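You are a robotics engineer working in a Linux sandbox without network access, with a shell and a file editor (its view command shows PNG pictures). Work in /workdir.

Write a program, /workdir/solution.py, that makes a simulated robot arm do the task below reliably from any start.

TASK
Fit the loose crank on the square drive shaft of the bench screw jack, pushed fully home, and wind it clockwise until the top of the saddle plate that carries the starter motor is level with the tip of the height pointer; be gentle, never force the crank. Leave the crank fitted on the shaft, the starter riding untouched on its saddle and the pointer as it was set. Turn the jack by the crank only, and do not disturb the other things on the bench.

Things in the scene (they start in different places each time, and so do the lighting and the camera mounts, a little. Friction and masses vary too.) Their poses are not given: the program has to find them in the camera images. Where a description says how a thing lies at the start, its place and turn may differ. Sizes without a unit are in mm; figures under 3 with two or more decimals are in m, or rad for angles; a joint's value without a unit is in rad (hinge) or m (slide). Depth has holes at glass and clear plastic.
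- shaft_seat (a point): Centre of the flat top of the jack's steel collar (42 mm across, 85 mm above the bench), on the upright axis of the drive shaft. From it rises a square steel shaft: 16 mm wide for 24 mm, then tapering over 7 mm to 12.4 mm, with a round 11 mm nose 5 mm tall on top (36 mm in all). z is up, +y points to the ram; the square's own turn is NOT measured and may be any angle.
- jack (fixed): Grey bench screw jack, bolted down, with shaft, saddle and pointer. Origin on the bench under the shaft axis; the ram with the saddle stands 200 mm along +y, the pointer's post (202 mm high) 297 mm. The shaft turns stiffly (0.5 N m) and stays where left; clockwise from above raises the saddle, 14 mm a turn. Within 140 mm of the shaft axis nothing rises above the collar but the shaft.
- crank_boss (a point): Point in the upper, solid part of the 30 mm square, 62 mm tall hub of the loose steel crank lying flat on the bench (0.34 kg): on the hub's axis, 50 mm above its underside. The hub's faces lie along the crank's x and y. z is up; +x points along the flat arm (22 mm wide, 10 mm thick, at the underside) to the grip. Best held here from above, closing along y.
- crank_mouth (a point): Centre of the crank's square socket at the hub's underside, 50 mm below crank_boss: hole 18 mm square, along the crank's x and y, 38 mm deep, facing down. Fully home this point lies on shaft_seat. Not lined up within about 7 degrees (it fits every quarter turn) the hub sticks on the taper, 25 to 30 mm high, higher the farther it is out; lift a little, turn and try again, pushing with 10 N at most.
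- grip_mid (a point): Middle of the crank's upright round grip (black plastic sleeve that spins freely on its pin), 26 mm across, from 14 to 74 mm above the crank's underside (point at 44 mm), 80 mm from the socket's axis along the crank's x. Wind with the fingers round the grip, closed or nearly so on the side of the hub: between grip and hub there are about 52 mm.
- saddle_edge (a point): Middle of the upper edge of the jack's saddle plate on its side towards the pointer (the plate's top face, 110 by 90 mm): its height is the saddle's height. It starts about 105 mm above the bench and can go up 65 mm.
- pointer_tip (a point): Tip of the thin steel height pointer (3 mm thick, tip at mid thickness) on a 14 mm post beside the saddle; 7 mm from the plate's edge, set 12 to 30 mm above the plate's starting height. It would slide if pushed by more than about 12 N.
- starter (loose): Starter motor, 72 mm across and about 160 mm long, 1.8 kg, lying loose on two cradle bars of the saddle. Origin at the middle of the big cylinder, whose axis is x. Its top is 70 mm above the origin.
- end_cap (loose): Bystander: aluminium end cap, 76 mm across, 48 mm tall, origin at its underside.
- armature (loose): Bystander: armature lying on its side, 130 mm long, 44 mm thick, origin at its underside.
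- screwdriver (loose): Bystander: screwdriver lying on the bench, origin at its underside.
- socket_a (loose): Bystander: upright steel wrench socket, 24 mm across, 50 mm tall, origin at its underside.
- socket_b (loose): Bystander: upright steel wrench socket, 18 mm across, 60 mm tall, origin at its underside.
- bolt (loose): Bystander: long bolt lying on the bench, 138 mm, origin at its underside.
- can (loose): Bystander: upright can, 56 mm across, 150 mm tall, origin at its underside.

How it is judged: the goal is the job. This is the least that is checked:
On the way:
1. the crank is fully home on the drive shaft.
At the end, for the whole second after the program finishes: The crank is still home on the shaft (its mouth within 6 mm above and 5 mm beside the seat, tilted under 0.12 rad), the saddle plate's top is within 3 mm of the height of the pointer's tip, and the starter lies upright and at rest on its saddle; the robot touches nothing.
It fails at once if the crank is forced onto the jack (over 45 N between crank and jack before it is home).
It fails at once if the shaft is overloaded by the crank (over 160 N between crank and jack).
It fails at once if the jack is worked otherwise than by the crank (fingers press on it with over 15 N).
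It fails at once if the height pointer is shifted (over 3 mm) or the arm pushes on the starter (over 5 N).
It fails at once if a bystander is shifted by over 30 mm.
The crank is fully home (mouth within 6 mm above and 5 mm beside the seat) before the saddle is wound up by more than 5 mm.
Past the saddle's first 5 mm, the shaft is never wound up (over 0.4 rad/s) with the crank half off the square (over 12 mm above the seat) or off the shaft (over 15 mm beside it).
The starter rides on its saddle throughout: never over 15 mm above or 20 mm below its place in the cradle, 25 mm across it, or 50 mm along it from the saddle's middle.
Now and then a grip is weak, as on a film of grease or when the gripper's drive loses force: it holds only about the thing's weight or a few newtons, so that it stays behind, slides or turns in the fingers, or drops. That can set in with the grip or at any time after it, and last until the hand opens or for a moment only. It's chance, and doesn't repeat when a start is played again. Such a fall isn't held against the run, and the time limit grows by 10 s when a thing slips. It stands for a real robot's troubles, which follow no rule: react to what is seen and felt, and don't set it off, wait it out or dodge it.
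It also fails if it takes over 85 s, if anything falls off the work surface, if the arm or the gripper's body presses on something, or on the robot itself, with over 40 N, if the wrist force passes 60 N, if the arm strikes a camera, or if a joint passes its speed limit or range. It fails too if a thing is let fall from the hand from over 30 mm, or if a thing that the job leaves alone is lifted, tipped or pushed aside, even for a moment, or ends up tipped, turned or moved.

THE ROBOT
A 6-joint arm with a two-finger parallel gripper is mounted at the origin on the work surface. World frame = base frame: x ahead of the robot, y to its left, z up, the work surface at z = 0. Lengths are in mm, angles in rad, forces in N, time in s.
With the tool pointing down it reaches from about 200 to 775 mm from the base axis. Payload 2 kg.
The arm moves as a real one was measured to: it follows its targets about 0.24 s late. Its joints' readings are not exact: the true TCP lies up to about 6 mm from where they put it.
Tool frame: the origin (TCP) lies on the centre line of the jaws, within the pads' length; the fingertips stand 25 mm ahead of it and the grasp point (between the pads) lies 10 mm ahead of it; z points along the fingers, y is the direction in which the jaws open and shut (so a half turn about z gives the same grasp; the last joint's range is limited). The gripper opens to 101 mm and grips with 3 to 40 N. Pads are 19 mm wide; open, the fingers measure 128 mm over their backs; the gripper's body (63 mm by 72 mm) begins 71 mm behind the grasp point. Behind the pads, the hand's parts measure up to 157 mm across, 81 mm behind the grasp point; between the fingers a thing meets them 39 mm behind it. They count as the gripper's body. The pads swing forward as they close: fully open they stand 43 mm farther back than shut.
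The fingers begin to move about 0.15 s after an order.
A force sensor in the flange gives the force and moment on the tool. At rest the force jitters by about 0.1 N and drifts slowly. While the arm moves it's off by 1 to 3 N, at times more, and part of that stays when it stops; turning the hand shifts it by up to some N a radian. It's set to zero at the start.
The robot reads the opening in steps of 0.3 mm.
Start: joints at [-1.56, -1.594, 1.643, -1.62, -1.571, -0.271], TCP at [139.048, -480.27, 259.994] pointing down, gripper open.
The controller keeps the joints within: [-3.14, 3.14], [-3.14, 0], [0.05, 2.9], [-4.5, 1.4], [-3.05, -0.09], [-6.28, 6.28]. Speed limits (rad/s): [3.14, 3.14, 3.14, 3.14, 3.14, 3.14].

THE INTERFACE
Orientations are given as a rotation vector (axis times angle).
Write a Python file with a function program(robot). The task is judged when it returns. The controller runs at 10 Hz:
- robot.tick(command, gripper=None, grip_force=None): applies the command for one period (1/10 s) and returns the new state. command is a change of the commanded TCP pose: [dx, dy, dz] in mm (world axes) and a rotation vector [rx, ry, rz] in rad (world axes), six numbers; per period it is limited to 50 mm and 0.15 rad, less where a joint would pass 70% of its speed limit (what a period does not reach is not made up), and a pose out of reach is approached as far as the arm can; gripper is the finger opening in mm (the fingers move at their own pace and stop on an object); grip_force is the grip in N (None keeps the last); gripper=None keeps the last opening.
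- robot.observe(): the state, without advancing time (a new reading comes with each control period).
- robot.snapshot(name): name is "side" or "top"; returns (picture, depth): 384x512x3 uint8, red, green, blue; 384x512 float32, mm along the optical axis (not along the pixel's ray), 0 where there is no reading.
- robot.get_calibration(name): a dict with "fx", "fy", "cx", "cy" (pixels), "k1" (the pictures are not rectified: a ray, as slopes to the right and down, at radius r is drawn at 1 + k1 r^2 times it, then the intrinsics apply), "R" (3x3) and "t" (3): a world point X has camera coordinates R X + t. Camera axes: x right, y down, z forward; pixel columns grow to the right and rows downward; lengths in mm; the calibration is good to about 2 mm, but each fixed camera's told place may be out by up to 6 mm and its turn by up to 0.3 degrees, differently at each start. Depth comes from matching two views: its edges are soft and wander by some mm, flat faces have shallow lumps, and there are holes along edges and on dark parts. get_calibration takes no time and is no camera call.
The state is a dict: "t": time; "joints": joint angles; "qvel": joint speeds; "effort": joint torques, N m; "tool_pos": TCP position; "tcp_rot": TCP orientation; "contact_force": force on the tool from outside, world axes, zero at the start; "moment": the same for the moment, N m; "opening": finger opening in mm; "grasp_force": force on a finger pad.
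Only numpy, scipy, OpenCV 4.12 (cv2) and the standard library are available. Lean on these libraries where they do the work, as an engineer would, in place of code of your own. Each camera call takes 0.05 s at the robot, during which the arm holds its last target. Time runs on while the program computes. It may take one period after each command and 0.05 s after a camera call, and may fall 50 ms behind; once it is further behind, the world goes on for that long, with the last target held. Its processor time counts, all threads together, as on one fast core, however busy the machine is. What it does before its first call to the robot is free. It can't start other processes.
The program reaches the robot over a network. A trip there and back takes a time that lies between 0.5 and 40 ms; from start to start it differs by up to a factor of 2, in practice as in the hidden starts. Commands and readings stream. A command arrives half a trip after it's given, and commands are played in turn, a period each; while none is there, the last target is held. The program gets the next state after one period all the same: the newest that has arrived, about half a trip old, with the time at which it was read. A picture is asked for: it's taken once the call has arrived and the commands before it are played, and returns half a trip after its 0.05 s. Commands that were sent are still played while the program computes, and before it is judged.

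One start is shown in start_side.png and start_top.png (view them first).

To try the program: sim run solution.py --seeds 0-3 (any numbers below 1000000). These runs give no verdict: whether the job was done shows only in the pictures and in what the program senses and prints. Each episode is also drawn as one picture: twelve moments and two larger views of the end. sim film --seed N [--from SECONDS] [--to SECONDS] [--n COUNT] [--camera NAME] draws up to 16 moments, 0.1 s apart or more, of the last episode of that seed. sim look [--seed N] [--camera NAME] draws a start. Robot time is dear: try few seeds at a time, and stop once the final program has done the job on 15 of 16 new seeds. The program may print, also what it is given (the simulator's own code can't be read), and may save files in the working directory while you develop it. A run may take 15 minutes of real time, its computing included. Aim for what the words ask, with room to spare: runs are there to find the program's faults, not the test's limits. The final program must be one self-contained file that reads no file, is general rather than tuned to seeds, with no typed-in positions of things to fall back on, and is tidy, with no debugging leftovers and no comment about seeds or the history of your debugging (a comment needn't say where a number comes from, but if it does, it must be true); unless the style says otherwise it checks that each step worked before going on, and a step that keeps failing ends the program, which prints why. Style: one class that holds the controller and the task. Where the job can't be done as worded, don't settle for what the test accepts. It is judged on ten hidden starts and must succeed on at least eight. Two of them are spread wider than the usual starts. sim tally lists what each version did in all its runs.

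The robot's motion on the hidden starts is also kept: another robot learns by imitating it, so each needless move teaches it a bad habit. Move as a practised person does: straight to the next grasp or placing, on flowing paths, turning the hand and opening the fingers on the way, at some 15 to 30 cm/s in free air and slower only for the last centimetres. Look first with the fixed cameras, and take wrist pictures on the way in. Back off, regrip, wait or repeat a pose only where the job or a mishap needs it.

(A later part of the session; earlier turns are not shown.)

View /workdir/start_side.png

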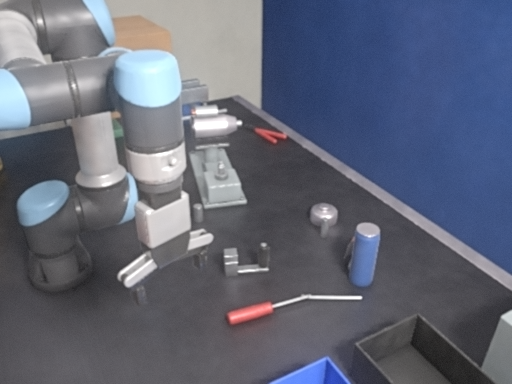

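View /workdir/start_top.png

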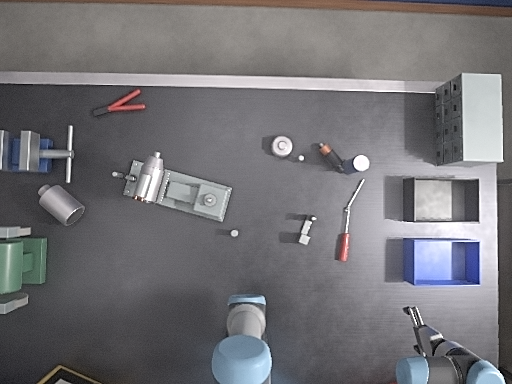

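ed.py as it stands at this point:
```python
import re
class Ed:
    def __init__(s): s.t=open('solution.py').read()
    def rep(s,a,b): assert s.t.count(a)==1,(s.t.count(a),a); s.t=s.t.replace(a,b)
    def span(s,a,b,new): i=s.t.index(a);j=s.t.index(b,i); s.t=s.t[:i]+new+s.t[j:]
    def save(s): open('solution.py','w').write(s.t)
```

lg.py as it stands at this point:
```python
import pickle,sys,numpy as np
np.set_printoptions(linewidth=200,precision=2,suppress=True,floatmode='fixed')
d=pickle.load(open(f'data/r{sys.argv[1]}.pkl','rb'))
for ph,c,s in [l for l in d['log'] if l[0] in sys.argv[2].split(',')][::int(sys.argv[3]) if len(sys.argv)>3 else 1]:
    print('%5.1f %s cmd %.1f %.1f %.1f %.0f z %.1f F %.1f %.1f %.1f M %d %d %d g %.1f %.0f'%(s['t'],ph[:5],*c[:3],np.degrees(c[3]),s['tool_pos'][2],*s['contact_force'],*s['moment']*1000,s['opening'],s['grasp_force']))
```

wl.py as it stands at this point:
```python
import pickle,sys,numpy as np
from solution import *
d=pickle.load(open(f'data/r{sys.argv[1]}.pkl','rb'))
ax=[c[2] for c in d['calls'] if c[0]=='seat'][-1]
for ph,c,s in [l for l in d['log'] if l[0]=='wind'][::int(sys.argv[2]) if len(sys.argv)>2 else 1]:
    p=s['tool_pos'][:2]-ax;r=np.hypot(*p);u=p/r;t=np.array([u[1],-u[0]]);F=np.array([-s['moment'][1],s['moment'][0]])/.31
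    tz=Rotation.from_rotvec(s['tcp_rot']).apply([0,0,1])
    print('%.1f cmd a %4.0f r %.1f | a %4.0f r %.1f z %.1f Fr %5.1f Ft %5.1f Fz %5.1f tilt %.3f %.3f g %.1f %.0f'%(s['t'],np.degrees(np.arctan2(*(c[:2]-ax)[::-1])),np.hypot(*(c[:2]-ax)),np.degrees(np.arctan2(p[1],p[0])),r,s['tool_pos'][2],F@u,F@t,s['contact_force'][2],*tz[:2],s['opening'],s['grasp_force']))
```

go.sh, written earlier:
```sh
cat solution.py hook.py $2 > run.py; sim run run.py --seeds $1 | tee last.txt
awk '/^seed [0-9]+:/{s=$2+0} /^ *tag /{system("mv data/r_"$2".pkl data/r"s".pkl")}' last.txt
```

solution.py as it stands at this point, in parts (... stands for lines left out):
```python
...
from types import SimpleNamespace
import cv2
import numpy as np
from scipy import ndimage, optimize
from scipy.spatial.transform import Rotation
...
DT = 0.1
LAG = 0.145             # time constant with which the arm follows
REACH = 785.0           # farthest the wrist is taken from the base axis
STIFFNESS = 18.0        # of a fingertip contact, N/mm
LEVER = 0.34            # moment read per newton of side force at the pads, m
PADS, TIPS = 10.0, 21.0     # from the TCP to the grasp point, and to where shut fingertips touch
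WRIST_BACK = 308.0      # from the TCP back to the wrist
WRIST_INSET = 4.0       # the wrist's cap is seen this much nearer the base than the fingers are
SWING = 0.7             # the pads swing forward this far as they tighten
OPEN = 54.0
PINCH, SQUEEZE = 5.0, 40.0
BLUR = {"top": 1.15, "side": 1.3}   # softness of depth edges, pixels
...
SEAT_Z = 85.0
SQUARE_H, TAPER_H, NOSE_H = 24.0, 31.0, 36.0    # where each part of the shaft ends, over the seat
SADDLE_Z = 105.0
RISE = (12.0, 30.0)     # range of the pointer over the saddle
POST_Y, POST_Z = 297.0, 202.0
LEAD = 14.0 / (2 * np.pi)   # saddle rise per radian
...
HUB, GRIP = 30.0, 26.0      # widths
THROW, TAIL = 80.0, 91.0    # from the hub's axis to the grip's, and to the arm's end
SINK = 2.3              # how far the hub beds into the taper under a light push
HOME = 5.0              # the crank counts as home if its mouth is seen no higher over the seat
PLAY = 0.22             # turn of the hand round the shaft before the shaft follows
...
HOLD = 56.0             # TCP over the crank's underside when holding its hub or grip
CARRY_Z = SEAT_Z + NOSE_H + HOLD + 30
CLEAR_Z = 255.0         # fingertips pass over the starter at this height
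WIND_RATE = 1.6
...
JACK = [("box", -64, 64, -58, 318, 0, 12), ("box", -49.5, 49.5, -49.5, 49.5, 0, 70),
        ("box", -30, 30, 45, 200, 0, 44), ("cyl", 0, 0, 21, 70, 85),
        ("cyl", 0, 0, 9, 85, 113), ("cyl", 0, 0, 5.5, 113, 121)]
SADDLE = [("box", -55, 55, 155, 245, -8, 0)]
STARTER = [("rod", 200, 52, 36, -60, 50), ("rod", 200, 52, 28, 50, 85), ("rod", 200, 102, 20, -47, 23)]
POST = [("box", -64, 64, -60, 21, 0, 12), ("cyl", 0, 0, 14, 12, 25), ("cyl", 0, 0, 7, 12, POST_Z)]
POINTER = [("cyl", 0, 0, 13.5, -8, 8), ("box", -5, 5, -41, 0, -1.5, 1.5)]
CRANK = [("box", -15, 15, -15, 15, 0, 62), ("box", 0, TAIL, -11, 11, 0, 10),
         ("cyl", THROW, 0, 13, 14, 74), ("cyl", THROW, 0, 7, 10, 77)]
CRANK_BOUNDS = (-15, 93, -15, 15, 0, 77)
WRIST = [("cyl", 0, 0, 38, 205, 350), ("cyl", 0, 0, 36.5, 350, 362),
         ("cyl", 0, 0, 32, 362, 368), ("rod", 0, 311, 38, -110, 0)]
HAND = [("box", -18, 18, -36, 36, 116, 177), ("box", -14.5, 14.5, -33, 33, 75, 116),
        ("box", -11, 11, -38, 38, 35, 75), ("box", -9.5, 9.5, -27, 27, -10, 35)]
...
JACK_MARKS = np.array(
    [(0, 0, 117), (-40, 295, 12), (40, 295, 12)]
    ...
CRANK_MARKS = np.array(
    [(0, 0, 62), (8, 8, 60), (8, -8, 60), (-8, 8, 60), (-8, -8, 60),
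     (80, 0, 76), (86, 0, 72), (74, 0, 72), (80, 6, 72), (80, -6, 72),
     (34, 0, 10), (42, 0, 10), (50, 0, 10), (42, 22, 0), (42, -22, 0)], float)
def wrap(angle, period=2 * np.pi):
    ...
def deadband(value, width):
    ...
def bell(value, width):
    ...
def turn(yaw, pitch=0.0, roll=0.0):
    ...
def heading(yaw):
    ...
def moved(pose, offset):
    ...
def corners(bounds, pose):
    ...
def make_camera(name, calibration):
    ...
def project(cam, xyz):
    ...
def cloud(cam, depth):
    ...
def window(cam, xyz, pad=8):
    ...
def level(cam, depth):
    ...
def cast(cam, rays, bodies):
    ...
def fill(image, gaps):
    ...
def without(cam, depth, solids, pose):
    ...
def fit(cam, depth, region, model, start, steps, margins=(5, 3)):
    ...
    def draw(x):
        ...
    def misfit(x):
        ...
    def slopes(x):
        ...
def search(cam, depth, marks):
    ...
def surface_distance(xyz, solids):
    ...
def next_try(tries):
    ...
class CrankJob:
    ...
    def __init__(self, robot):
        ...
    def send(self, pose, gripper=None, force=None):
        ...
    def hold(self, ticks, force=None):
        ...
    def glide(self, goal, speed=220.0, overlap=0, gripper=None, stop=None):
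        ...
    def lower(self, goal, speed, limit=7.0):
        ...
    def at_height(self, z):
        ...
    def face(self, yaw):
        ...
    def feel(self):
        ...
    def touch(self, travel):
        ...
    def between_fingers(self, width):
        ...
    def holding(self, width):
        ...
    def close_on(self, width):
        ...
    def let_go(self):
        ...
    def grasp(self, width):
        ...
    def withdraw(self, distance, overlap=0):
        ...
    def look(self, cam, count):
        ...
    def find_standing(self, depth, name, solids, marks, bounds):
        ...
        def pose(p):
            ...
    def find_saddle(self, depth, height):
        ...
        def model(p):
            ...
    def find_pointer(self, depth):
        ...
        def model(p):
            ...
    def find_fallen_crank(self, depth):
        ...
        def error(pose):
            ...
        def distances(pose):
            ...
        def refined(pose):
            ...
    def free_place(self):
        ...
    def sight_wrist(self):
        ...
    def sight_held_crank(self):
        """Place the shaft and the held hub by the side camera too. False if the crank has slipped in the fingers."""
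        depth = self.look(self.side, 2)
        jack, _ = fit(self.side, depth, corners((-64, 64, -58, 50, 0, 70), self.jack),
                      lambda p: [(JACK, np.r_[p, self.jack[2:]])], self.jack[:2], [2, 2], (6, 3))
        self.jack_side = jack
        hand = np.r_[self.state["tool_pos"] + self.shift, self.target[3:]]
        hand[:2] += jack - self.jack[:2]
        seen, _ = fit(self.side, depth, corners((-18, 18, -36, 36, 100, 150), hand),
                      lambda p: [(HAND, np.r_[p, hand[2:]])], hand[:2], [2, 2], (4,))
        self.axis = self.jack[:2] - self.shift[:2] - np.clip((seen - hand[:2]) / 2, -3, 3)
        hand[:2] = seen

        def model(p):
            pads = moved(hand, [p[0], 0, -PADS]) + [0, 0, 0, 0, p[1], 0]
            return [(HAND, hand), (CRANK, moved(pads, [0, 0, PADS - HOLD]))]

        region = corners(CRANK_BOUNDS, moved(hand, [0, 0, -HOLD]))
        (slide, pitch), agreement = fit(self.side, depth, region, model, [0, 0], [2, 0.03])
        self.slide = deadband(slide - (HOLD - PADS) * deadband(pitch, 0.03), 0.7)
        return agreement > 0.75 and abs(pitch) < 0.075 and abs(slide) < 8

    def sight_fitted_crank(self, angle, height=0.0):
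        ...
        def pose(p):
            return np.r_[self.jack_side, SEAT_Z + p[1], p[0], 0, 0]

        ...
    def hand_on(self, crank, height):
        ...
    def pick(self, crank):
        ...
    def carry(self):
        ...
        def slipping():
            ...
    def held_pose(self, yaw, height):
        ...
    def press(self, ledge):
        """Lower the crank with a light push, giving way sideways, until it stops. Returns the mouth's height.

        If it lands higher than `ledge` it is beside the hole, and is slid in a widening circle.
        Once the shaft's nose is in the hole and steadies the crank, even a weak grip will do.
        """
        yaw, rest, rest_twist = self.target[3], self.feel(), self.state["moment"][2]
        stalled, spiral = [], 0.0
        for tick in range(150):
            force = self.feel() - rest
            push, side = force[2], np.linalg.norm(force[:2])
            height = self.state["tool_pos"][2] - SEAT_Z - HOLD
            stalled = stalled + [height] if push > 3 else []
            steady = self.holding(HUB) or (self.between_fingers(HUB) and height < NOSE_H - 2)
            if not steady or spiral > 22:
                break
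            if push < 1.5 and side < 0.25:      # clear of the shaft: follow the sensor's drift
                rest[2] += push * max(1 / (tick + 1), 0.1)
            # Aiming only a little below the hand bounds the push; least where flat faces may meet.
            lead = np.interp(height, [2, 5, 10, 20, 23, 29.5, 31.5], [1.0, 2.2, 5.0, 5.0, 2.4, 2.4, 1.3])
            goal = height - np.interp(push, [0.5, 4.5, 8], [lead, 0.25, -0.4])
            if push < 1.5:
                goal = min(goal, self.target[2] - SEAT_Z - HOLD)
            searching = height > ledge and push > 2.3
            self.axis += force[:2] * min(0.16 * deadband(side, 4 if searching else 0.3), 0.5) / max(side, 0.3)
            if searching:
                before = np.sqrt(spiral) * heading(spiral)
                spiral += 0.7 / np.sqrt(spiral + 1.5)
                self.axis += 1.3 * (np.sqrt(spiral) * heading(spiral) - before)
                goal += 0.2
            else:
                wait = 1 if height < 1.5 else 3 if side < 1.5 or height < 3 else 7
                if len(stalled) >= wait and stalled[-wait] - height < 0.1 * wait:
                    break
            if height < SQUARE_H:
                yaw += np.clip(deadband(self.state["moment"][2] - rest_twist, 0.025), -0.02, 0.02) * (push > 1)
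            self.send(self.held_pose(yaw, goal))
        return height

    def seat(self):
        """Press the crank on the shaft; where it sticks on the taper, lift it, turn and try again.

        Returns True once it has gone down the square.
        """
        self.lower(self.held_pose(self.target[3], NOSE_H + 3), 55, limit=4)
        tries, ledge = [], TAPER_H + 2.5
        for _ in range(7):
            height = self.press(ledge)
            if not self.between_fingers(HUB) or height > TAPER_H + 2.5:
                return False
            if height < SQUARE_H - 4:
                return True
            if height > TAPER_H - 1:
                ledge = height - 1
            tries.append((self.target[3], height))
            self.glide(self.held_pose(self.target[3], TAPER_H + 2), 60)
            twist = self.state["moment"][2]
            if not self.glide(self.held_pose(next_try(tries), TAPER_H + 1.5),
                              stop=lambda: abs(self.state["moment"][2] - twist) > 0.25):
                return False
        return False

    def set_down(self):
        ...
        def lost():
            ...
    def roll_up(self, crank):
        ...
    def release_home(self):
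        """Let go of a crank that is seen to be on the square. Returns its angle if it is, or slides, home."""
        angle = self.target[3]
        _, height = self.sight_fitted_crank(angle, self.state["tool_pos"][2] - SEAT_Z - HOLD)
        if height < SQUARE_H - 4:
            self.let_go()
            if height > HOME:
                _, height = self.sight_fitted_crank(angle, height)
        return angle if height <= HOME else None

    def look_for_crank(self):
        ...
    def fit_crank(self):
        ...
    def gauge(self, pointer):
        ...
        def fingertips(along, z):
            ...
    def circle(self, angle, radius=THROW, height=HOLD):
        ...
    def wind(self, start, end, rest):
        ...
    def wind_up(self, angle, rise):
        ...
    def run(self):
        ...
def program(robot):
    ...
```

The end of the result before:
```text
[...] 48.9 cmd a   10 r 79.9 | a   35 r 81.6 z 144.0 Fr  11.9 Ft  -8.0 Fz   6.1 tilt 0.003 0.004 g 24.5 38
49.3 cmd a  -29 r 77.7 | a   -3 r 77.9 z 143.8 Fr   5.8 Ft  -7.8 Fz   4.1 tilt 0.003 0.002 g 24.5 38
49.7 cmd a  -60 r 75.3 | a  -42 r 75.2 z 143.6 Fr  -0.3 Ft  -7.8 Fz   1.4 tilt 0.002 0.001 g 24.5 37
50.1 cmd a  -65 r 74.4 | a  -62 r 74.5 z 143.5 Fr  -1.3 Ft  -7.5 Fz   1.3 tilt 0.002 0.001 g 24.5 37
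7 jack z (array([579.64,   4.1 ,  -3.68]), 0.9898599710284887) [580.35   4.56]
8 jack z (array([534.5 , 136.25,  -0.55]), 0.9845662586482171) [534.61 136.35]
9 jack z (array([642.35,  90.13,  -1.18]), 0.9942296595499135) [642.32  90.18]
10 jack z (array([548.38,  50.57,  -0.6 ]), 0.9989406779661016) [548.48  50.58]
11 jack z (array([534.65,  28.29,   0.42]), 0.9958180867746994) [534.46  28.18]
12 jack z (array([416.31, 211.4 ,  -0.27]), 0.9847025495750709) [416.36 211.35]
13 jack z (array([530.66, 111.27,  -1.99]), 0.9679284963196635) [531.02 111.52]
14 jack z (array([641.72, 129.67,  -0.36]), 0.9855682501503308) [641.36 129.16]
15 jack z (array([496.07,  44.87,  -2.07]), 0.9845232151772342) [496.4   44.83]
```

```bash
cd /workdir && cat > edit8.py <<'E'
from ed import Ed
e=Ed()
e.rep('''(self.between_fingers(HUB) and height < NOSE_H - 2)''','''(self.between_fingers(HUB) and SQUARE_H / 2 < height < NOSE_H - 2)''')
e.rep('''        Once the shaft's nose is in the hole and steadies the crank, even a weak grip will do.
''','''        While the shaft's nose steadies the crank, a weak grip will do to get it on the square.
''')
e.rep('''        tries, ledge = [], TAPER_H + 2.5
''','''        tries, ledge, sighted = [], TAPER_H + 2.5, self.axis.copy()
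''')
e.rep('''            if height < SQUARE_H - 4:
                return True
''','''            if height < SQUARE_H - 4:
                if not self.holding(HUB):   # slack fingers tell nothing of where the shaft is
                    self.axis = sighted
                return True
''')
e.rep('''        jack, _ = fit(self.side, depth, corners((-64, 64, -58, 50, 0, 70), self.jack),
                      lambda p: [(JACK, np.r_[p, self.jack[2:]])], self.jack[:2], [2, 2], (6, 3))
        self.jack_side = jack
''','''        self.jack_side, _ = fit(self.side, depth, corners((-64, 64, -58, 50, 0, 70), self.jack),
                                lambda p: [(JACK, np.r_[p, self.jack[3:]])], self.jack[:3], [2, 2, 2], (6, 3))
''')
e.rep('''        hand[:2] += jack - self.jack[:2]
''','''        hand[:3] += self.jack_side - self.jack[:3]
''')
e.rep('''np.r_[self.jack_side, SEAT_Z + p[1], p[0], 0, 0]''','''np.r_[self.jack_side + [0, 0, SEAT_Z + p[1]], p[0], 0, 0]''')
e.save()
E
python3 edit8.py; bash go.sh 16-18 xp.py | grep -v tag
```

```text
seed 16: ran (50.53 s, 0.4 s of it while the program computed)
  peaks (forces smoothed over 0.04 s; joint_speed as a share of its limit): {'wrist_N': 16.5, 'joint_speed': 0.6}
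  printed:
    0.8-0.9 find_standing [591.88  27.06   0.    -0.09   0.     0.  ] 
    0.9-1.0 find_standing [ 453.35 -150.04    0.      0.41    0.      0.  ] 
    1.0-1.0 find_pointer [620.26 322.52 133.57  -0.09   0.     0.  ] 
    1.0-1.0 find_saddle (103.11423033517758, 0.995274102079395) 
    3.5-3.6 sight_wrist None [-4.1   1.03  0.  ]
    3.6-4.3 lower True 
    4.3-5.4 close_on True [ 457.45 -151.06]
    1.1-5.4 pick True 
    7.4-7.5 sight_wrist None [-5.03 -0.04  0.  ]
    7.5-7.7 sight_held_crank True ((array([0., 0.]), 0.88), array([596.06,  24.9 ]))
    5.4-7.7 carry True 
    7.7-8.4 lower True 
    8.4-11.2 press 29.33293583158533 (array([595.53,  25.04]), -18)
    12.6-17.6 press -0.8667670853632501 (array([597.37,  23.96]), -62)
    7.7-17.6 seat True 
    17.6-17.8 sight_fitted_crank (-1.0195339063675393, -0.47108846500331597) ((array([-1.02, -0.47]), 1.0), array([597.37,  23.96]))
    17.6-18.1 release_home -1.0785899783285093 
    1.1-18.1 fit_crank -1.0785899783285093 
    22.2-24.0 touch 222.77377321481356 
    24.4-25.4 lower True 
    25.4-28.7 touch 153.4978113380317 
    18.1-29.5 gauge 131.22403812321815 
    31.4-31.6 sight_fitted_crank (-1.0081377219743184, -0.6977399395473992) ((array([-1.01, -0.7 ]), 1.0), array([597.37,  23.96]))
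    31.6-32.4 lower True 
    32.4-33.5 close_on True [639.34 -43.65]
    33.5-42.5 wind -13.865342886281468 (array([594.89,  25.99]), 85)
    43.5-43.6 sight_fitted_crank (-13.804665376482088, -0.1285090452739095) ((array([-13.8 ,  -0.13]), 0.98), array([594.89,  25.99]))
    29.5-43.6 wind_up None 
    43.8-43.8 find_saddle (131.0148292955815, 0.9990892531876139) 
    Crank fitted, saddle wound up by 28.1 mm.
    45.0-46.6 lower True 
    46.6-48.7 touch 152.69107014410915 
    PLATE - TIP 0.69
    peak {'pick': 6, 'lower': 6, 'close_on': 11, 'carry': 8, 'press': 9, 'seat': 8, 'release_home': 14, 'gauge': 7, 'touch': 5, 'wind_up': 6, 'wind': 18, '': 5}
seed 17: ran (44.94 s, 0.42 s of it while the program computed)
  peaks (forces smoothed over 0.04 s; joint_speed as a share of its limit): {'wrist_N': 24.19, 'joint_speed': 0.54}
  printed:
    0.8-0.8 find_standing [532.54   7.76   0.    -0.09   0.     0.  ] 
    0.8-1.0 find_standing [ 465.43 -155.49    0.      0.54    0.      0.  ] 
    1.0-1.0 find_pointer [556.13 302.65 118.42  -0.09   0.     0.  ] 
    1.0-1.0 find_saddle (104.30871726120208, 0.9935483870967742) 
    3.5-3.6 sight_wrist None [-1.13  4.12  0.  ]
    3.6-4.3 lower True 
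    4.3-5.4 close_on True [ 467.78 -161.68]
    1.0-5.4 pick True 
    7.3-7.4 sight_wrist None [-2.32  2.18  0.  ]
    7.4-7.7 sight_held_crank True ((array([-1.12, -0.02]), 0.95), array([533.74,   4.59]))
    5.4-7.7 carry True 
    7.7-8.3 lower True 
    8.3-12.8 press 20.947105131644577 (array([534.83,   4.84]), -17)
    13.6-17.6 press -0.3819516019681828 (array([534.34,   4.87]), -24)
    7.7-17.6 seat True 
    17.6-17.8 sight_fitted_crank (-0.37604651845136944, 2.187941066041762) ((array([-0.38,  2.19]), 0.96), array([534.34,   4.87]))
    17.6-18.1 release_home -0.4144854309304503 
    1.0-18.1 fit_crank -0.4144854309304503 
    21.5-23.2 touch 223.08491672870733 
    23.6-24.7 lower True 
    24.7-26.6 touch 142.83260253754239 
    18.1-27.4 gauge 120.24768580883506 
    29.2-29.4 sight_fitted_crank (-0.39863487502801614, 2.272403845192639) ((array([-0.4 ,  2.27]), 0.97), array([534.34,   4.87]))
    29.4-30.2 lower True 
    30.2-31.4 close_on True [610.46 -26.39]
    31.4-37.0 wind -7.737903818161319 (array([530.67,   8.1 ]), 85)
    37.9-38.0 sight_fitted_crank (-7.747946125111757, -2.1170591663755616) ((array([-7.75, -2.12]), 0.9), array([530.67,   8.1 ]))
    27.4-38.0 wind_up None 
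    38.2-38.2 find_saddle (120.23822352364277, 0.9853211009174312) 
    Crank fitted, saddle wound up by 15.9 mm.
    39.4-41.3 lower True 
    41.3-43.1 touch 142.94287414480402 
    PLATE - TIP 1.61
    peak {'pick': 5, 'lower': 5, 'close_on': 10, 'carry': 7, 'press': 5, 'seat': 8, 'release_home': 9, 'gauge': 7, 'touch': 5, 'wind_up': 8, 'wind': 24, '': 6}
seed 18: ran (42.87 s, 0.53 s of it while the program computed)
  peaks (forces smoothed over 0.04 s; joint_speed as a share of its limit): {'wrist_N': 16.18, 'joint_speed': 0.29}
  printed:
    0.7-0.8 find_standing [520.92 137.31   0.    -0.25   0.     0.  ] 
    0.8-0.9 find_standing [ 423.7  -223.15    0.      0.02    0.      0.  ] 
    0.9-1.0 find_pointer [594.31 427.79 121.55  -0.25   0.     0.  ] 
    1.0-1.0 find_saddle (105.17237052232844, 1.0) 
    3.2-3.3 sight_wrist None [ 1.95 -0.89  0.  ]
    3.3-4.0 lower True 
    4.0-5.1 close_on True [ 421.76 -222.86]
    1.0-5.1 pick True 
    7.8-7.9 sight_wrist None [ 2.04 -1.62  0.  ]
    7.9-8.1 sight_held_crank True ((array([-1.27,  0.  ]), 0.9), array([516.57, 137.43]))
    5.1-8.1 carry True 
    8.1-8.8 lower True 
    8.8-14.9 press -0.5788860742536031 (array([517.74, 136.99]), -14)
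    8.1-14.9 seat True 
    14.9-15.1 sight_fitted_crank (-0.20663983768210065, 0.5233068676608927) ((array([-0.21,  0.52]), 0.98), array([517.74, 136.99]))
    14.9-15.3 release_home -0.24837946761049828 
    1.0-15.3 fit_crank -0.24837946761049828 
    18.4-20.1 touch 222.67308141371814 
    20.6-21.6 lower True 
    21.6-24.1 touch 143.90566762848385 
    15.3-24.9 gauge 121.73258621476572 
    26.6-26.8 sight_fitted_crank (-0.2222268504249218, -0.02641013323745567) ((array([-0.22, -0.03]), 0.86), array([517.74, 136.99]))
    26.8-27.6 lower True 
    27.6-28.7 close_on True [598.68 118.62]
    28.7-34.4 wind -7.852350321990711 (array([517.22, 137.08]), 76)
    35.3-35.5 sight_fitted_crank (-7.841593556526142, 2.2825219044809737) ((array([-7.84,  2.28]), 0.93), array([517.22, 137.08]))
    24.9-35.5 wind_up None 
    35.6-35.6 find_saddle (122.26708706762852, 0.9990990990990991) 
    Crank fitted, saddle wound up by 16.6 mm.
    36.8-38.7 lower True 
    38.7-41.0 touch 142.56099022613853 
    PLATE - TIP 0.16
    peak {'pick': 5, 'lower': 5, 'close_on': 10, 'carry': 7, 'press': 6, 'release_home': 16, 'gauge': 7, 'touch': 6, 'wind_up': 11, 'wind': 20, '': 7}
seed 16 drawn, picture: /workdir/pics/film_38_16.png
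seed 17 drawn, picture: /workdir/pics/film_38_17.png
seed 18 drawn, picture: /workdir/pics/film_38_18.png
3 run
```

```bash
cd /workdir && python3 lg.py 17 press,seat,release_home | tail -75; python3 lg.py 18 press,release_home | tail -9;python3 lg.py 16 close_on | head -12; python3 lg.py 16 gauge 3 | head -16;python3 wl.py 17 4
```

```text
 10.6 press cmd 534.1 4.5 171.3 -17 z 172.2 F 2.5 -3.1 -2.6 M 141 158 -134 g 29.4 36
 10.7 press cmd 534.1 4.5 170.7 -17 z 171.8 F 2.0 -2.9 -2.8 M 141 144 -132 g 29.4 36
 10.8 press cmd 534.1 4.5 170.0 -17 z 171.3 F 2.1 -2.3 -2.7 M 128 140 -121 g 29.4 36
 10.8 press cmd 534.1 4.5 169.3 -17 z 170.7 F 2.0 -2.8 -3.0 M 125 149 -126 g 29.4 36
 10.9 press cmd 534.1 4.5 168.4 -17 z 170.1 F 1.9 -2.6 -2.7 M 130 132 -120 g 29.4 36
 11.1 press cmd 534.1 4.5 167.7 -17 z 169.4 F 2.4 -2.2 -2.6 M 85 79 -108 g 29.4 36
 11.2 press cmd 534.1 4.5 167.0 -17 z 168.7 F 2.9 -2.3 -2.4 M 79 10 -127 g 29.4 36
 11.2 press cmd 534.2 4.5 166.3 -17 z 168.0 F 2.6 -2.4 -1.8 M 65 -105 -119 g 29.4 36
 11.3 press cmd 534.2 4.4 165.8 -17 z 167.3 F 3.2 -3.0 -1.8 M 70 -175 -133 g 29.4 36
 11.4 press cmd 534.3 4.4 165.1 -17 z 166.6 F 3.3 -3.1 -1.4 M 123 -263 -139 g 29.4 36
 11.6 press cmd 534.5 4.4 164.7 -17 z 166.1 F 3.6 -2.3 -0.7 M 201 -326 -138 g 29.4 36
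 11.7 press cmd 534.7 4.4 164.6 -17 z 165.6 F 3.4 -2.6 -0.1 M 288 -364 -136 g 29.4 36
 11.8 press cmd 534.8 4.5 164.3 -17 z 165.1 F 3.7 -2.1 0.1 M 370 -344 -145 g 29.4 36
 11.8 press cmd 535.0 4.6 164.1 -17 z 164.8 F 3.8 -2.5 0.1 M 395 -318 -160 g 29.4 36
 11.9 press cmd 535.2 4.7 163.7 -17 z 164.5 F 3.6 -1.9 0.1 M 391 -288 -143 g 29.4 36
 12.1 press cmd 535.4 4.8 163.4 -17 z 164.2 F 3.4 -2.6 0.5 M 322 -169 -141 g 29.4 36
 12.2 press cmd 535.5 4.9 163.3 -17 z 163.9 F 3.2 -2.5 -0.7 M 225 -144 -137 g 29.4 36
 12.2 press cmd 535.6 4.9 162.3 -17 z 163.5 F 3.0 -2.5 -0.0 M 210 -76 -150 g 29.4 36
 12.3 press cmd 535.6 4.9 162.2 -17 z 163.2 F 2.5 -2.8 0.5 M 123 93 -144 g 29.4 36
 12.4 press cmd 535.6 4.9 162.1 -17 z 162.7 F 1.7 -2.5 0.7 M 44 245 -133 g 29.4 36
 12.6 press cmd 535.6 4.9 161.7 -17 z 162.4 F 1.0 -2.4 1.2 M -14 389 -140 g 29.4 36
 12.7 press cmd 535.5 4.8 161.7 -17 z 162.2 F 0.9 -2.9 2.1 M 1 463 -152 g 29.4 36
 12.8 press cmd 535.4 4.8 162.0 -17 z 162.0 F 1.0 -2.7 2.5 M 0 488 -138 g 29.4 36
 12.8 press cmd 535.3 4.8 161.9 -17 z 161.9 F 1.2 -2.7 2.1 M 22 427 -151 g 29.4 36
 12.9 seat cmd 535.3 4.8 163.7 -17 z 162.0 F 1.5 -2.5 1.6 M 33 297 -138 g 29.4 36
 13.1 seat cmd 535.3 4.7 167.9 -17 z 162.2 F 2.8 -2.6 -3.2 M 83 -137 -155 g 29.4 36
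 13.2 seat cmd 535.2 4.7 172.2 -17 z 163.2 F 3.9 -3.0 -6.0 M 95 -495 -145 g 29.4 36
 13.2 seat cmd 535.2 4.7 174.0 -17 z 166.1 F 2.0 -2.9 -2.6 M 108 160 -123 g 29.4 37
 13.3 seat cmd 535.2 4.7 173.9 -18 z 169.3 F 2.4 -2.6 -3.4 M 118 178 -129 g 29.4 37
 13.4 seat cmd 535.2 4.7 173.6 -22 z 171.5 F 2.0 -2.3 -2.2 M 133 140 -112 g 29.4 37
 13.6 seat cmd 535.2 4.7 173.5 -24 z 172.6 F 1.7 -2.5 -3.1 M 95 153 -108 g 29.4 37
 13.7 press cmd 535.2 4.7 171.3 -24 z 173.0 F 1.8 -2.0 -2.8 M 94 151 -113 g 29.4 37
 13.8 press cmd 535.2 4.7 171.3 -24 z 172.7 F 2.0 -2.4 -3.3 M 100 154 -115 g 29.4 37
 13.8 press cmd 535.2 4.7 171.3 -24 z 171.9 F 1.5 -2.7 -4.2 M 111 145 -120 g 29.4 37
 13.9 press cmd 535.2 4.7 170.3 -24 z 171.4 F 1.5 -2.6 -3.4 M 115 135 -107 g 29.4 37
 14.1 press cmd 535.2 4.7 169.5 -24 z 171.0 F 1.8 -2.6 -3.3 M 106 148 -118 g 29.4 37
 14.2 press cmd 535.2 4.7 168.8 -24 z 170.3 F 2.1 -2.5 -3.2 M 122 153 -124 g 29.4 37
 14.2 press cmd 535.2 4.7 167.9 -24 z 169.6 F 2.0 -2.4 -3.0 M 123 147 -121 g 29.4 37
 14.3 press cmd 535.2 4.7 167.2 -24 z 168.9 F 2.1 -2.4 -2.8 M 122 147 -121 g 29.4 37
 14.4 press cmd 535.2 4.7 166.5 -24 z 168.1 F 2.0 -2.2 -2.9 M 122 137 -107 g 29.4 37
 14.6 press cmd 535.2 4.7 165.7 -24 z 167.4 F 1.7 -2.8 -3.1 M 142 150 -124 g 29.4 37
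 14.7 press cmd 535.2 4.7 165.0 -24 z 166.6 F 2.4 -2.8 -2.7 M 124 159 -138 g 29.4 37
 14.8 press cmd 535.2 4.7 164.2 -24 z 165.9 F 2.1 -1.8 -3.2 M 97 155 -105 g 29.4 37
 14.8 press cmd 535.2 4.7 163.5 -24 z 165.1 F 2.3 -1.9 -3.6 M 85 150 -93 g 29.4 37
 14.9 press cmd 535.2 4.7 162.7 -24 z 164.4 F 1.6 -2.2 -3.3 M 92 127 -116 g 29.4 37
 15.1 press cmd 535.2 4.7 162.0 -24 z 163.6 F 2.6 -2.3 -3.3 M 97 125 -121 g 29.4 37
 15.2 press cmd 535.2 4.7 160.9 -24 z 162.9 F 2.6 -2.4 -2.6 M 107 119 -128 g 29.4 37
 15.2 press cmd 535.2 4.7 159.6 -24 z 162.1 F 2.4 -2.0 -2.7 M 111 109 -114 g 29.4 37
 15.3 press cmd 535.2 4.7 158.0 -24 z 161.1 F 2.5 -2.8 -2.8 M 117 136 -132 g 29.4 37
 15.4 press cmd 535.2 4.7 156.2 -24 z 159.9 F 2.1 -2.8 -2.9 M 113 113 -113 g 29.4 37
 15.6 press cmd 535.2 4.7 154.9 -24 z 158.5 F 1.9 -2.2 -2.9 M 111 105 -110 g 29.4 37
 15.7 press cmd 535.2 4.7 153.5 -24 z 157.0 F 2.5 -2.6 -2.6 M 120 138 -136 g 29.4 37
 15.8 press cmd 535.2 4.7 152.0 -24 z 155.5 F 2.1 -2.3 -2.2 M 140 111 -121 g 29.4 37
 15.8 press cmd 535.2 4.7 150.9 -24 z 154.1 F 2.5 -2.1 -2.7 M 117 134 -130 g 29.4 37
 15.9 press cmd 535.2 4.7 149.1 -24 z 152.7 F 1.8 -2.7 -2.2 M 165 82 -111 g 29.4 37
 16.1 press cmd 535.2 4.7 147.8 -24 z 151.3 F 1.3 -2.6 -2.4 M 157 106 -106 g 29.4 37
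 16.1 press cmd 535.2 4.7 146.3 -24 z 149.8 F 2.1 -2.5 -2.6 M 121 139 -108 g 29.4 37
 16.2 press cmd 535.2 4.7 145.5 -24 z 148.4 F 2.3 -2.3 -3.0 M 125 151 -125 g 29.4 37
 16.4 press cmd 535.2 4.7 144.8 -24 z 147.0 F 2.6 -1.6 -2.8 M 107 164 -126 g 29.4 37
 16.4 press cmd 535.2 4.7 144.2 -24 z 145.9 F 2.6 -2.4 -2.2 M 153 141 -139 g 29.4 37
 16.6 press cmd 535.2 4.7 143.8 -24 z 145.1 F 1.8 -2.4 -2.8 M 128 134 -119 g 29.4 37
 16.6 press cmd 535.2 4.7 143.3 -24 z 144.4 F 2.3 -2.8 -2.6 M 149 148 -139 g 29.4 37
 16.8 press cmd 535.2 4.7 142.9 -24 z 143.9 F 2.4 -2.4 -2.2 M 131 161 -131 g 29.4 37
 16.9 press cmd 535.2 4.7 142.5 -24 z 143.3 F 2.2 -2.6 -2.6 M 134 154 -132 g 29.4 37
 16.9 press cmd 535.2 4.7 142.2 -24 z 142.9 F 2.5 -2.3 -2.5 M 131 146 -141 g 29.4 37
 17.1 press cmd 535.2 4.7 141.9 -24 z 142.5 F 1.8 -2.4 -3.0 M 119 143 -118 g 29.4 37
 17.1 press cmd 535.2 4.7 141.5 -24 z 142.1 F 1.8 -2.3 -2.6 M 111 138 -110 g 29.4 37
 17.2 press cmd 535.2 4.7 141.1 -24 z 141.8 F 1.9 -2.6 -2.7 M 142 143 -119 g 29.4 37
 17.4 press cmd 535.2 4.7 140.8 -24 z 141.4 F 2.0 -2.5 -3.2 M 115 140 -113 g 29.4 37
 17.4 press cmd 535.2 4.7 140.4 -24 z 141.0 F 1.9 -2.2 -3.2 M 108 144 -103 g 29.4 37
 17.6 press cmd 535.2 4.7 140.0 -24 z 140.7 F 0.8 -2.1 0.1 M 116 441 -93 g 29.4 37
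 17.6 press cmd 535.1 4.7 140.1 -24 z 140.6 F -1.6 -1.7 4.6 M 144 1105 -78 g 29.4 38
 17.9 relea cmd 535.1 4.7 140.1 -24 z 140.6 F -3.0 -1.6 8.1 M 194 1562 -77 g 29.4 38
 18.0 relea cmd 535.1 4.7 140.1 -24 z 140.5 F 2.4 -1.7 -1.3 M 167 -115 -72 g 30.7 4
 18.1 relea cmd 535.1 4.7 140.1 -24 z 140.2 F 2.0 -2.1 0.6 M 76 75 -105 g 42.6 0
 14.4 press cmd 518.7 136.9 141.4 -14 z 142.0 F 0.3 -3.1 -3.1 M 2 79 29 g 29.1 36
 14.5 press cmd 518.7 136.9 141.0 -14 z 141.6 F 0.3 -2.6 -3.1 M 0 75 26 g 29.1 36
 14.6 press cmd 518.7 136.9 140.6 -14 z 141.3 F 0.5 -2.4 -3.2 M -8 73 19 g 29.1 36
 14.7 press cmd 518.7 136.9 140.3 -14 z 140.9 F -0.1 -2.6 -3.4 M -1 83 35 g 29.1 36
 14.8 press cmd 518.7 136.9 139.9 -14 z 140.5 F -0.3 -2.4 -3.1 M -12 88 44 g 29.1 36
 14.9 press cmd 518.7 136.9 139.5 -14 z 140.4 F -3.4 -3.1 3.9 M -112 1148 31 g 29.1 37
 15.2 relea cmd 518.7 136.9 139.5 -14 z 140.3 F -7.9 -3.2 13.3 M -268 2588 32 g 29.1 38
 15.2 relea cmd 518.7 136.9 139.5 -14 z 140.1 F 0.1 -2.7 -0.3 M -76 -34 43 g 31.3 0
 15.3 relea cmd 518.7 136.9 139.5 -14 z 139.6 F 0.1 -2.7 0.3 M -16 9 31 g 43.6 0
  4.4 close cmd 457.4 -151.1 55.3 23 z 64.9 F -4.2 1.7 -0.6 M 52 159 123 g 53.9 0
  4.5 close cmd 457.4 -151.1 55.3 23 z 60.0 F -3.8 1.6 -0.3 M 60 133 112 g 53.0 0
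  4.6 close cmd 457.4 -151.1 55.3 23 z 57.4 F -3.5 1.5 -0.3 M 81 150 126 g 43.0 0
  4.7 close cmd 457.4 -151.1 55.3 23 z 56.2 F -3.9 1.4 0.2 M 60 149 120 g 39.7 0
  4.8 close cmd 457.4 -151.1 55.3 23 z 55.7 F -3.4 2.0 0.3 M 82 142 108 g 37.5 0
  4.9 close cmd 457.4 -151.1 55.3 23 z 55.5 F -3.6 1.8 -0.3 M 68 151 110 g 35.5 0
  5.0 close cmd 457.4 -151.1 55.3 23 z 55.4 F -3.8 1.8 -0.1 M 73 161 123 g 34.2 0
  5.1 close cmd 457.4 -151.1 55.3 23 z 55.3 F -3.4 1.9 -0.2 M 65 155 112 g 32.6 0
  5.2 close cmd 457.4 -151.1 55.7 23 z 55.3 F -3.3 2.0 -0.0 M 71 151 109 g 31.0 0
  5.3 close cmd 457.4 -151.1 56.0 23 z 55.4 F -5.2 3.1 3.1 M 467 662 197 g 30.0 5
  5.4 close cmd 457.4 -151.1 56.0 23 z 55.6 F -6.7 3.3 8.5 M 756 1185 249 g 29.4 32
 32.5 close cmd 640.0 -43.7 140.3 85 z 149.6 F -0.6 0.2 -0.8 M -34 52 47 g 53.9 0
 18.2 gauge cmd 597.7 23.9 144.6 -62 z 139.5 F -1.0 5.7 1.0 M 237 31 158 g 53.6 0
 18.5 gauge cmd 597.7 23.9 207.7 -62 z 156.0 F -1.9 6.1 -0.5 M 251 57 152 g 53.9 0
 18.8 gauge cmd 598.0 27.2 270.7 -60 z 218.2 F -1.3 4.1 -0.8 M 214 39 155 g 53.0 0
 19.1 gauge cmd 599.6 44.2 275.3 -52 z 266.5 F -2.6 5.1 -0.5 M 200 69 151 g 15.2 0
 19.4 gauge cmd 602.4 74.2 274.3 -38 z 274.4 F -0.8 5.9 -0.5 M 202 65 155 g -0.0 0
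 19.7 gauge cmd 606.0 114.1 273.0 -18 z 274.1 F -2.6 4.7 0.3 M 171 72 148 g -0.0 0
 20.0 gauge cmd 610.3 160.1 271.5 4 z 272.9 F -2.5 4.0 -0.4 M 157 108 146 g -0.0 0
 20.3 gauge cmd 614.7 207.6 270.0 27 z 271.4 F -3.4 3.5 0.3 M 132 167 140 g -0.0 0
 20.6 gauge cmd 618.8 252.0 268.5 48 z 269.9 F -2.5 1.0 0.9 M 85 141 109 g -0.0 0
 20.9 gauge cmd 622.2 289.0 267.3 66 z 268.5 F -1.5 1.3 -1.7 M 43 124 74 g -0.0 0
 21.2 gauge cmd 624.6 314.9 266.4 78 z 267.3 F -3.5 2.0 0.7 M 20 97 68 g -0.0 0
 21.5 gauge cmd 625.7 327.2 264.5 84 z 266.4 F -3.1 -0.6 -0.3 M -9 83 51 g -0.0 0
 21.8 gauge cmd 625.8 328.0 246.0 85 z 261.1 F -0.7 -0.3 0.8 M -18 68 44 g -0.0 0
 22.1 gauge cmd 625.8 328.0 227.5 85 z 242.9 F -1.5 -0.3 0.6 M -3 76 29 g -0.0 0
 24.2 gauge cmd 625.3 322.6 230.0 85 z 222.8 F -0.9 -0.4 0.3 M 0 38 28 g 0.0 0
 28.8 gauge cmd 622.3 291.2 156.3 85 z 153.3 F -2.5 -0.5 4.1 M -187 486 18 g 0.0 2
31.5 cmd a  -23 r 79.3 | a  -22 r 81.7 z 141.0 Fr  -5.6 Ft   1.0 Fz   5.0 tilt -0.001 0.000 g 24.5 36
31.9 cmd a  -38 r 81.1 | a  -26 r 80.4 z 141.8 Fr   4.4 Ft  -1.5 Fz   4.3 tilt 0.003 -0.001 g 24.5 35
32.3 cmd a  -72 r 81.9 | a  -49 r 80.1 z 141.3 Fr  -5.0 Ft  -9.9 Fz   1.7 tilt 0.002 0.002 g 24.5 35
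32.7 cmd a -109 r 80.4 | a  -84 r 78.7 z 141.5 Fr  -5.9 Ft  -9.5 Fz  -0.7 tilt 0.002 0.002 g 24.5 35
33.1 cmd a -145 r 80.2 | a -120 r 78.0 z 142.1 Fr  -0.5 Ft -10.0 Fz   4.6 tilt 0.004 -0.002 g 24.5 36
33.5 cmd a  179 r 82.0 | a -156 r 78.5 z 142.2 Fr   9.5 Ft -10.8 Fz  15.2 tilt 0.002 -0.005 g 24.5 38
33.9 cmd a  144 r 84.9 | a  167 r 80.9 z 142.1 Fr  10.4 Ft  -9.7 Fz  16.0 tilt -0.000 -0.003 g 24.5 40
34.3 cmd a  109 r 86.0 | a  132 r 83.5 z 142.4 Fr   8.4 Ft  -9.2 Fz   8.4 tilt -0.002 -0.000 g 24.5 38
34.7 cmd a   73 r 86.5 | a   97 r 84.9 z 142.8 Fr   7.6 Ft  -9.8 Fz   6.0 tilt -0.002 0.002 g 24.5 37
35.1 cmd a   37 r 85.5 | a   62 r 84.9 z 143.0 Fr   2.2 Ft  -9.9 Fz   6.5 tilt -0.001 0.002 g 24.5 37
35.5 cmd a    1 r 83.5 | a   26 r 83.1 z 143.1 Fr  -3.6 Ft  -9.6 Fz   9.1 tilt -0.001 0.002 g 24.5 38
35.9 cmd a  -37 r 81.7 | a  -11 r 80.5 z 143.1 Fr  -4.4 Ft  -8.4 Fz   5.6 tilt 0.000 0.002 g 24.5 38
36.3 cmd a  -73 r 80.6 | a  -49 r 78.6 z 142.9 Fr  -7.8 Ft  -8.2 Fz  -0.6 tilt -0.000 0.003 g 24.5 37
36.7 cmd a  -88 r 77.7 | a  -80 r 77.4 z 143.0 Fr  -8.1 Ft  -8.1 Fz  -1.3 tilt 0.001 0.003 g 24.5 36
```

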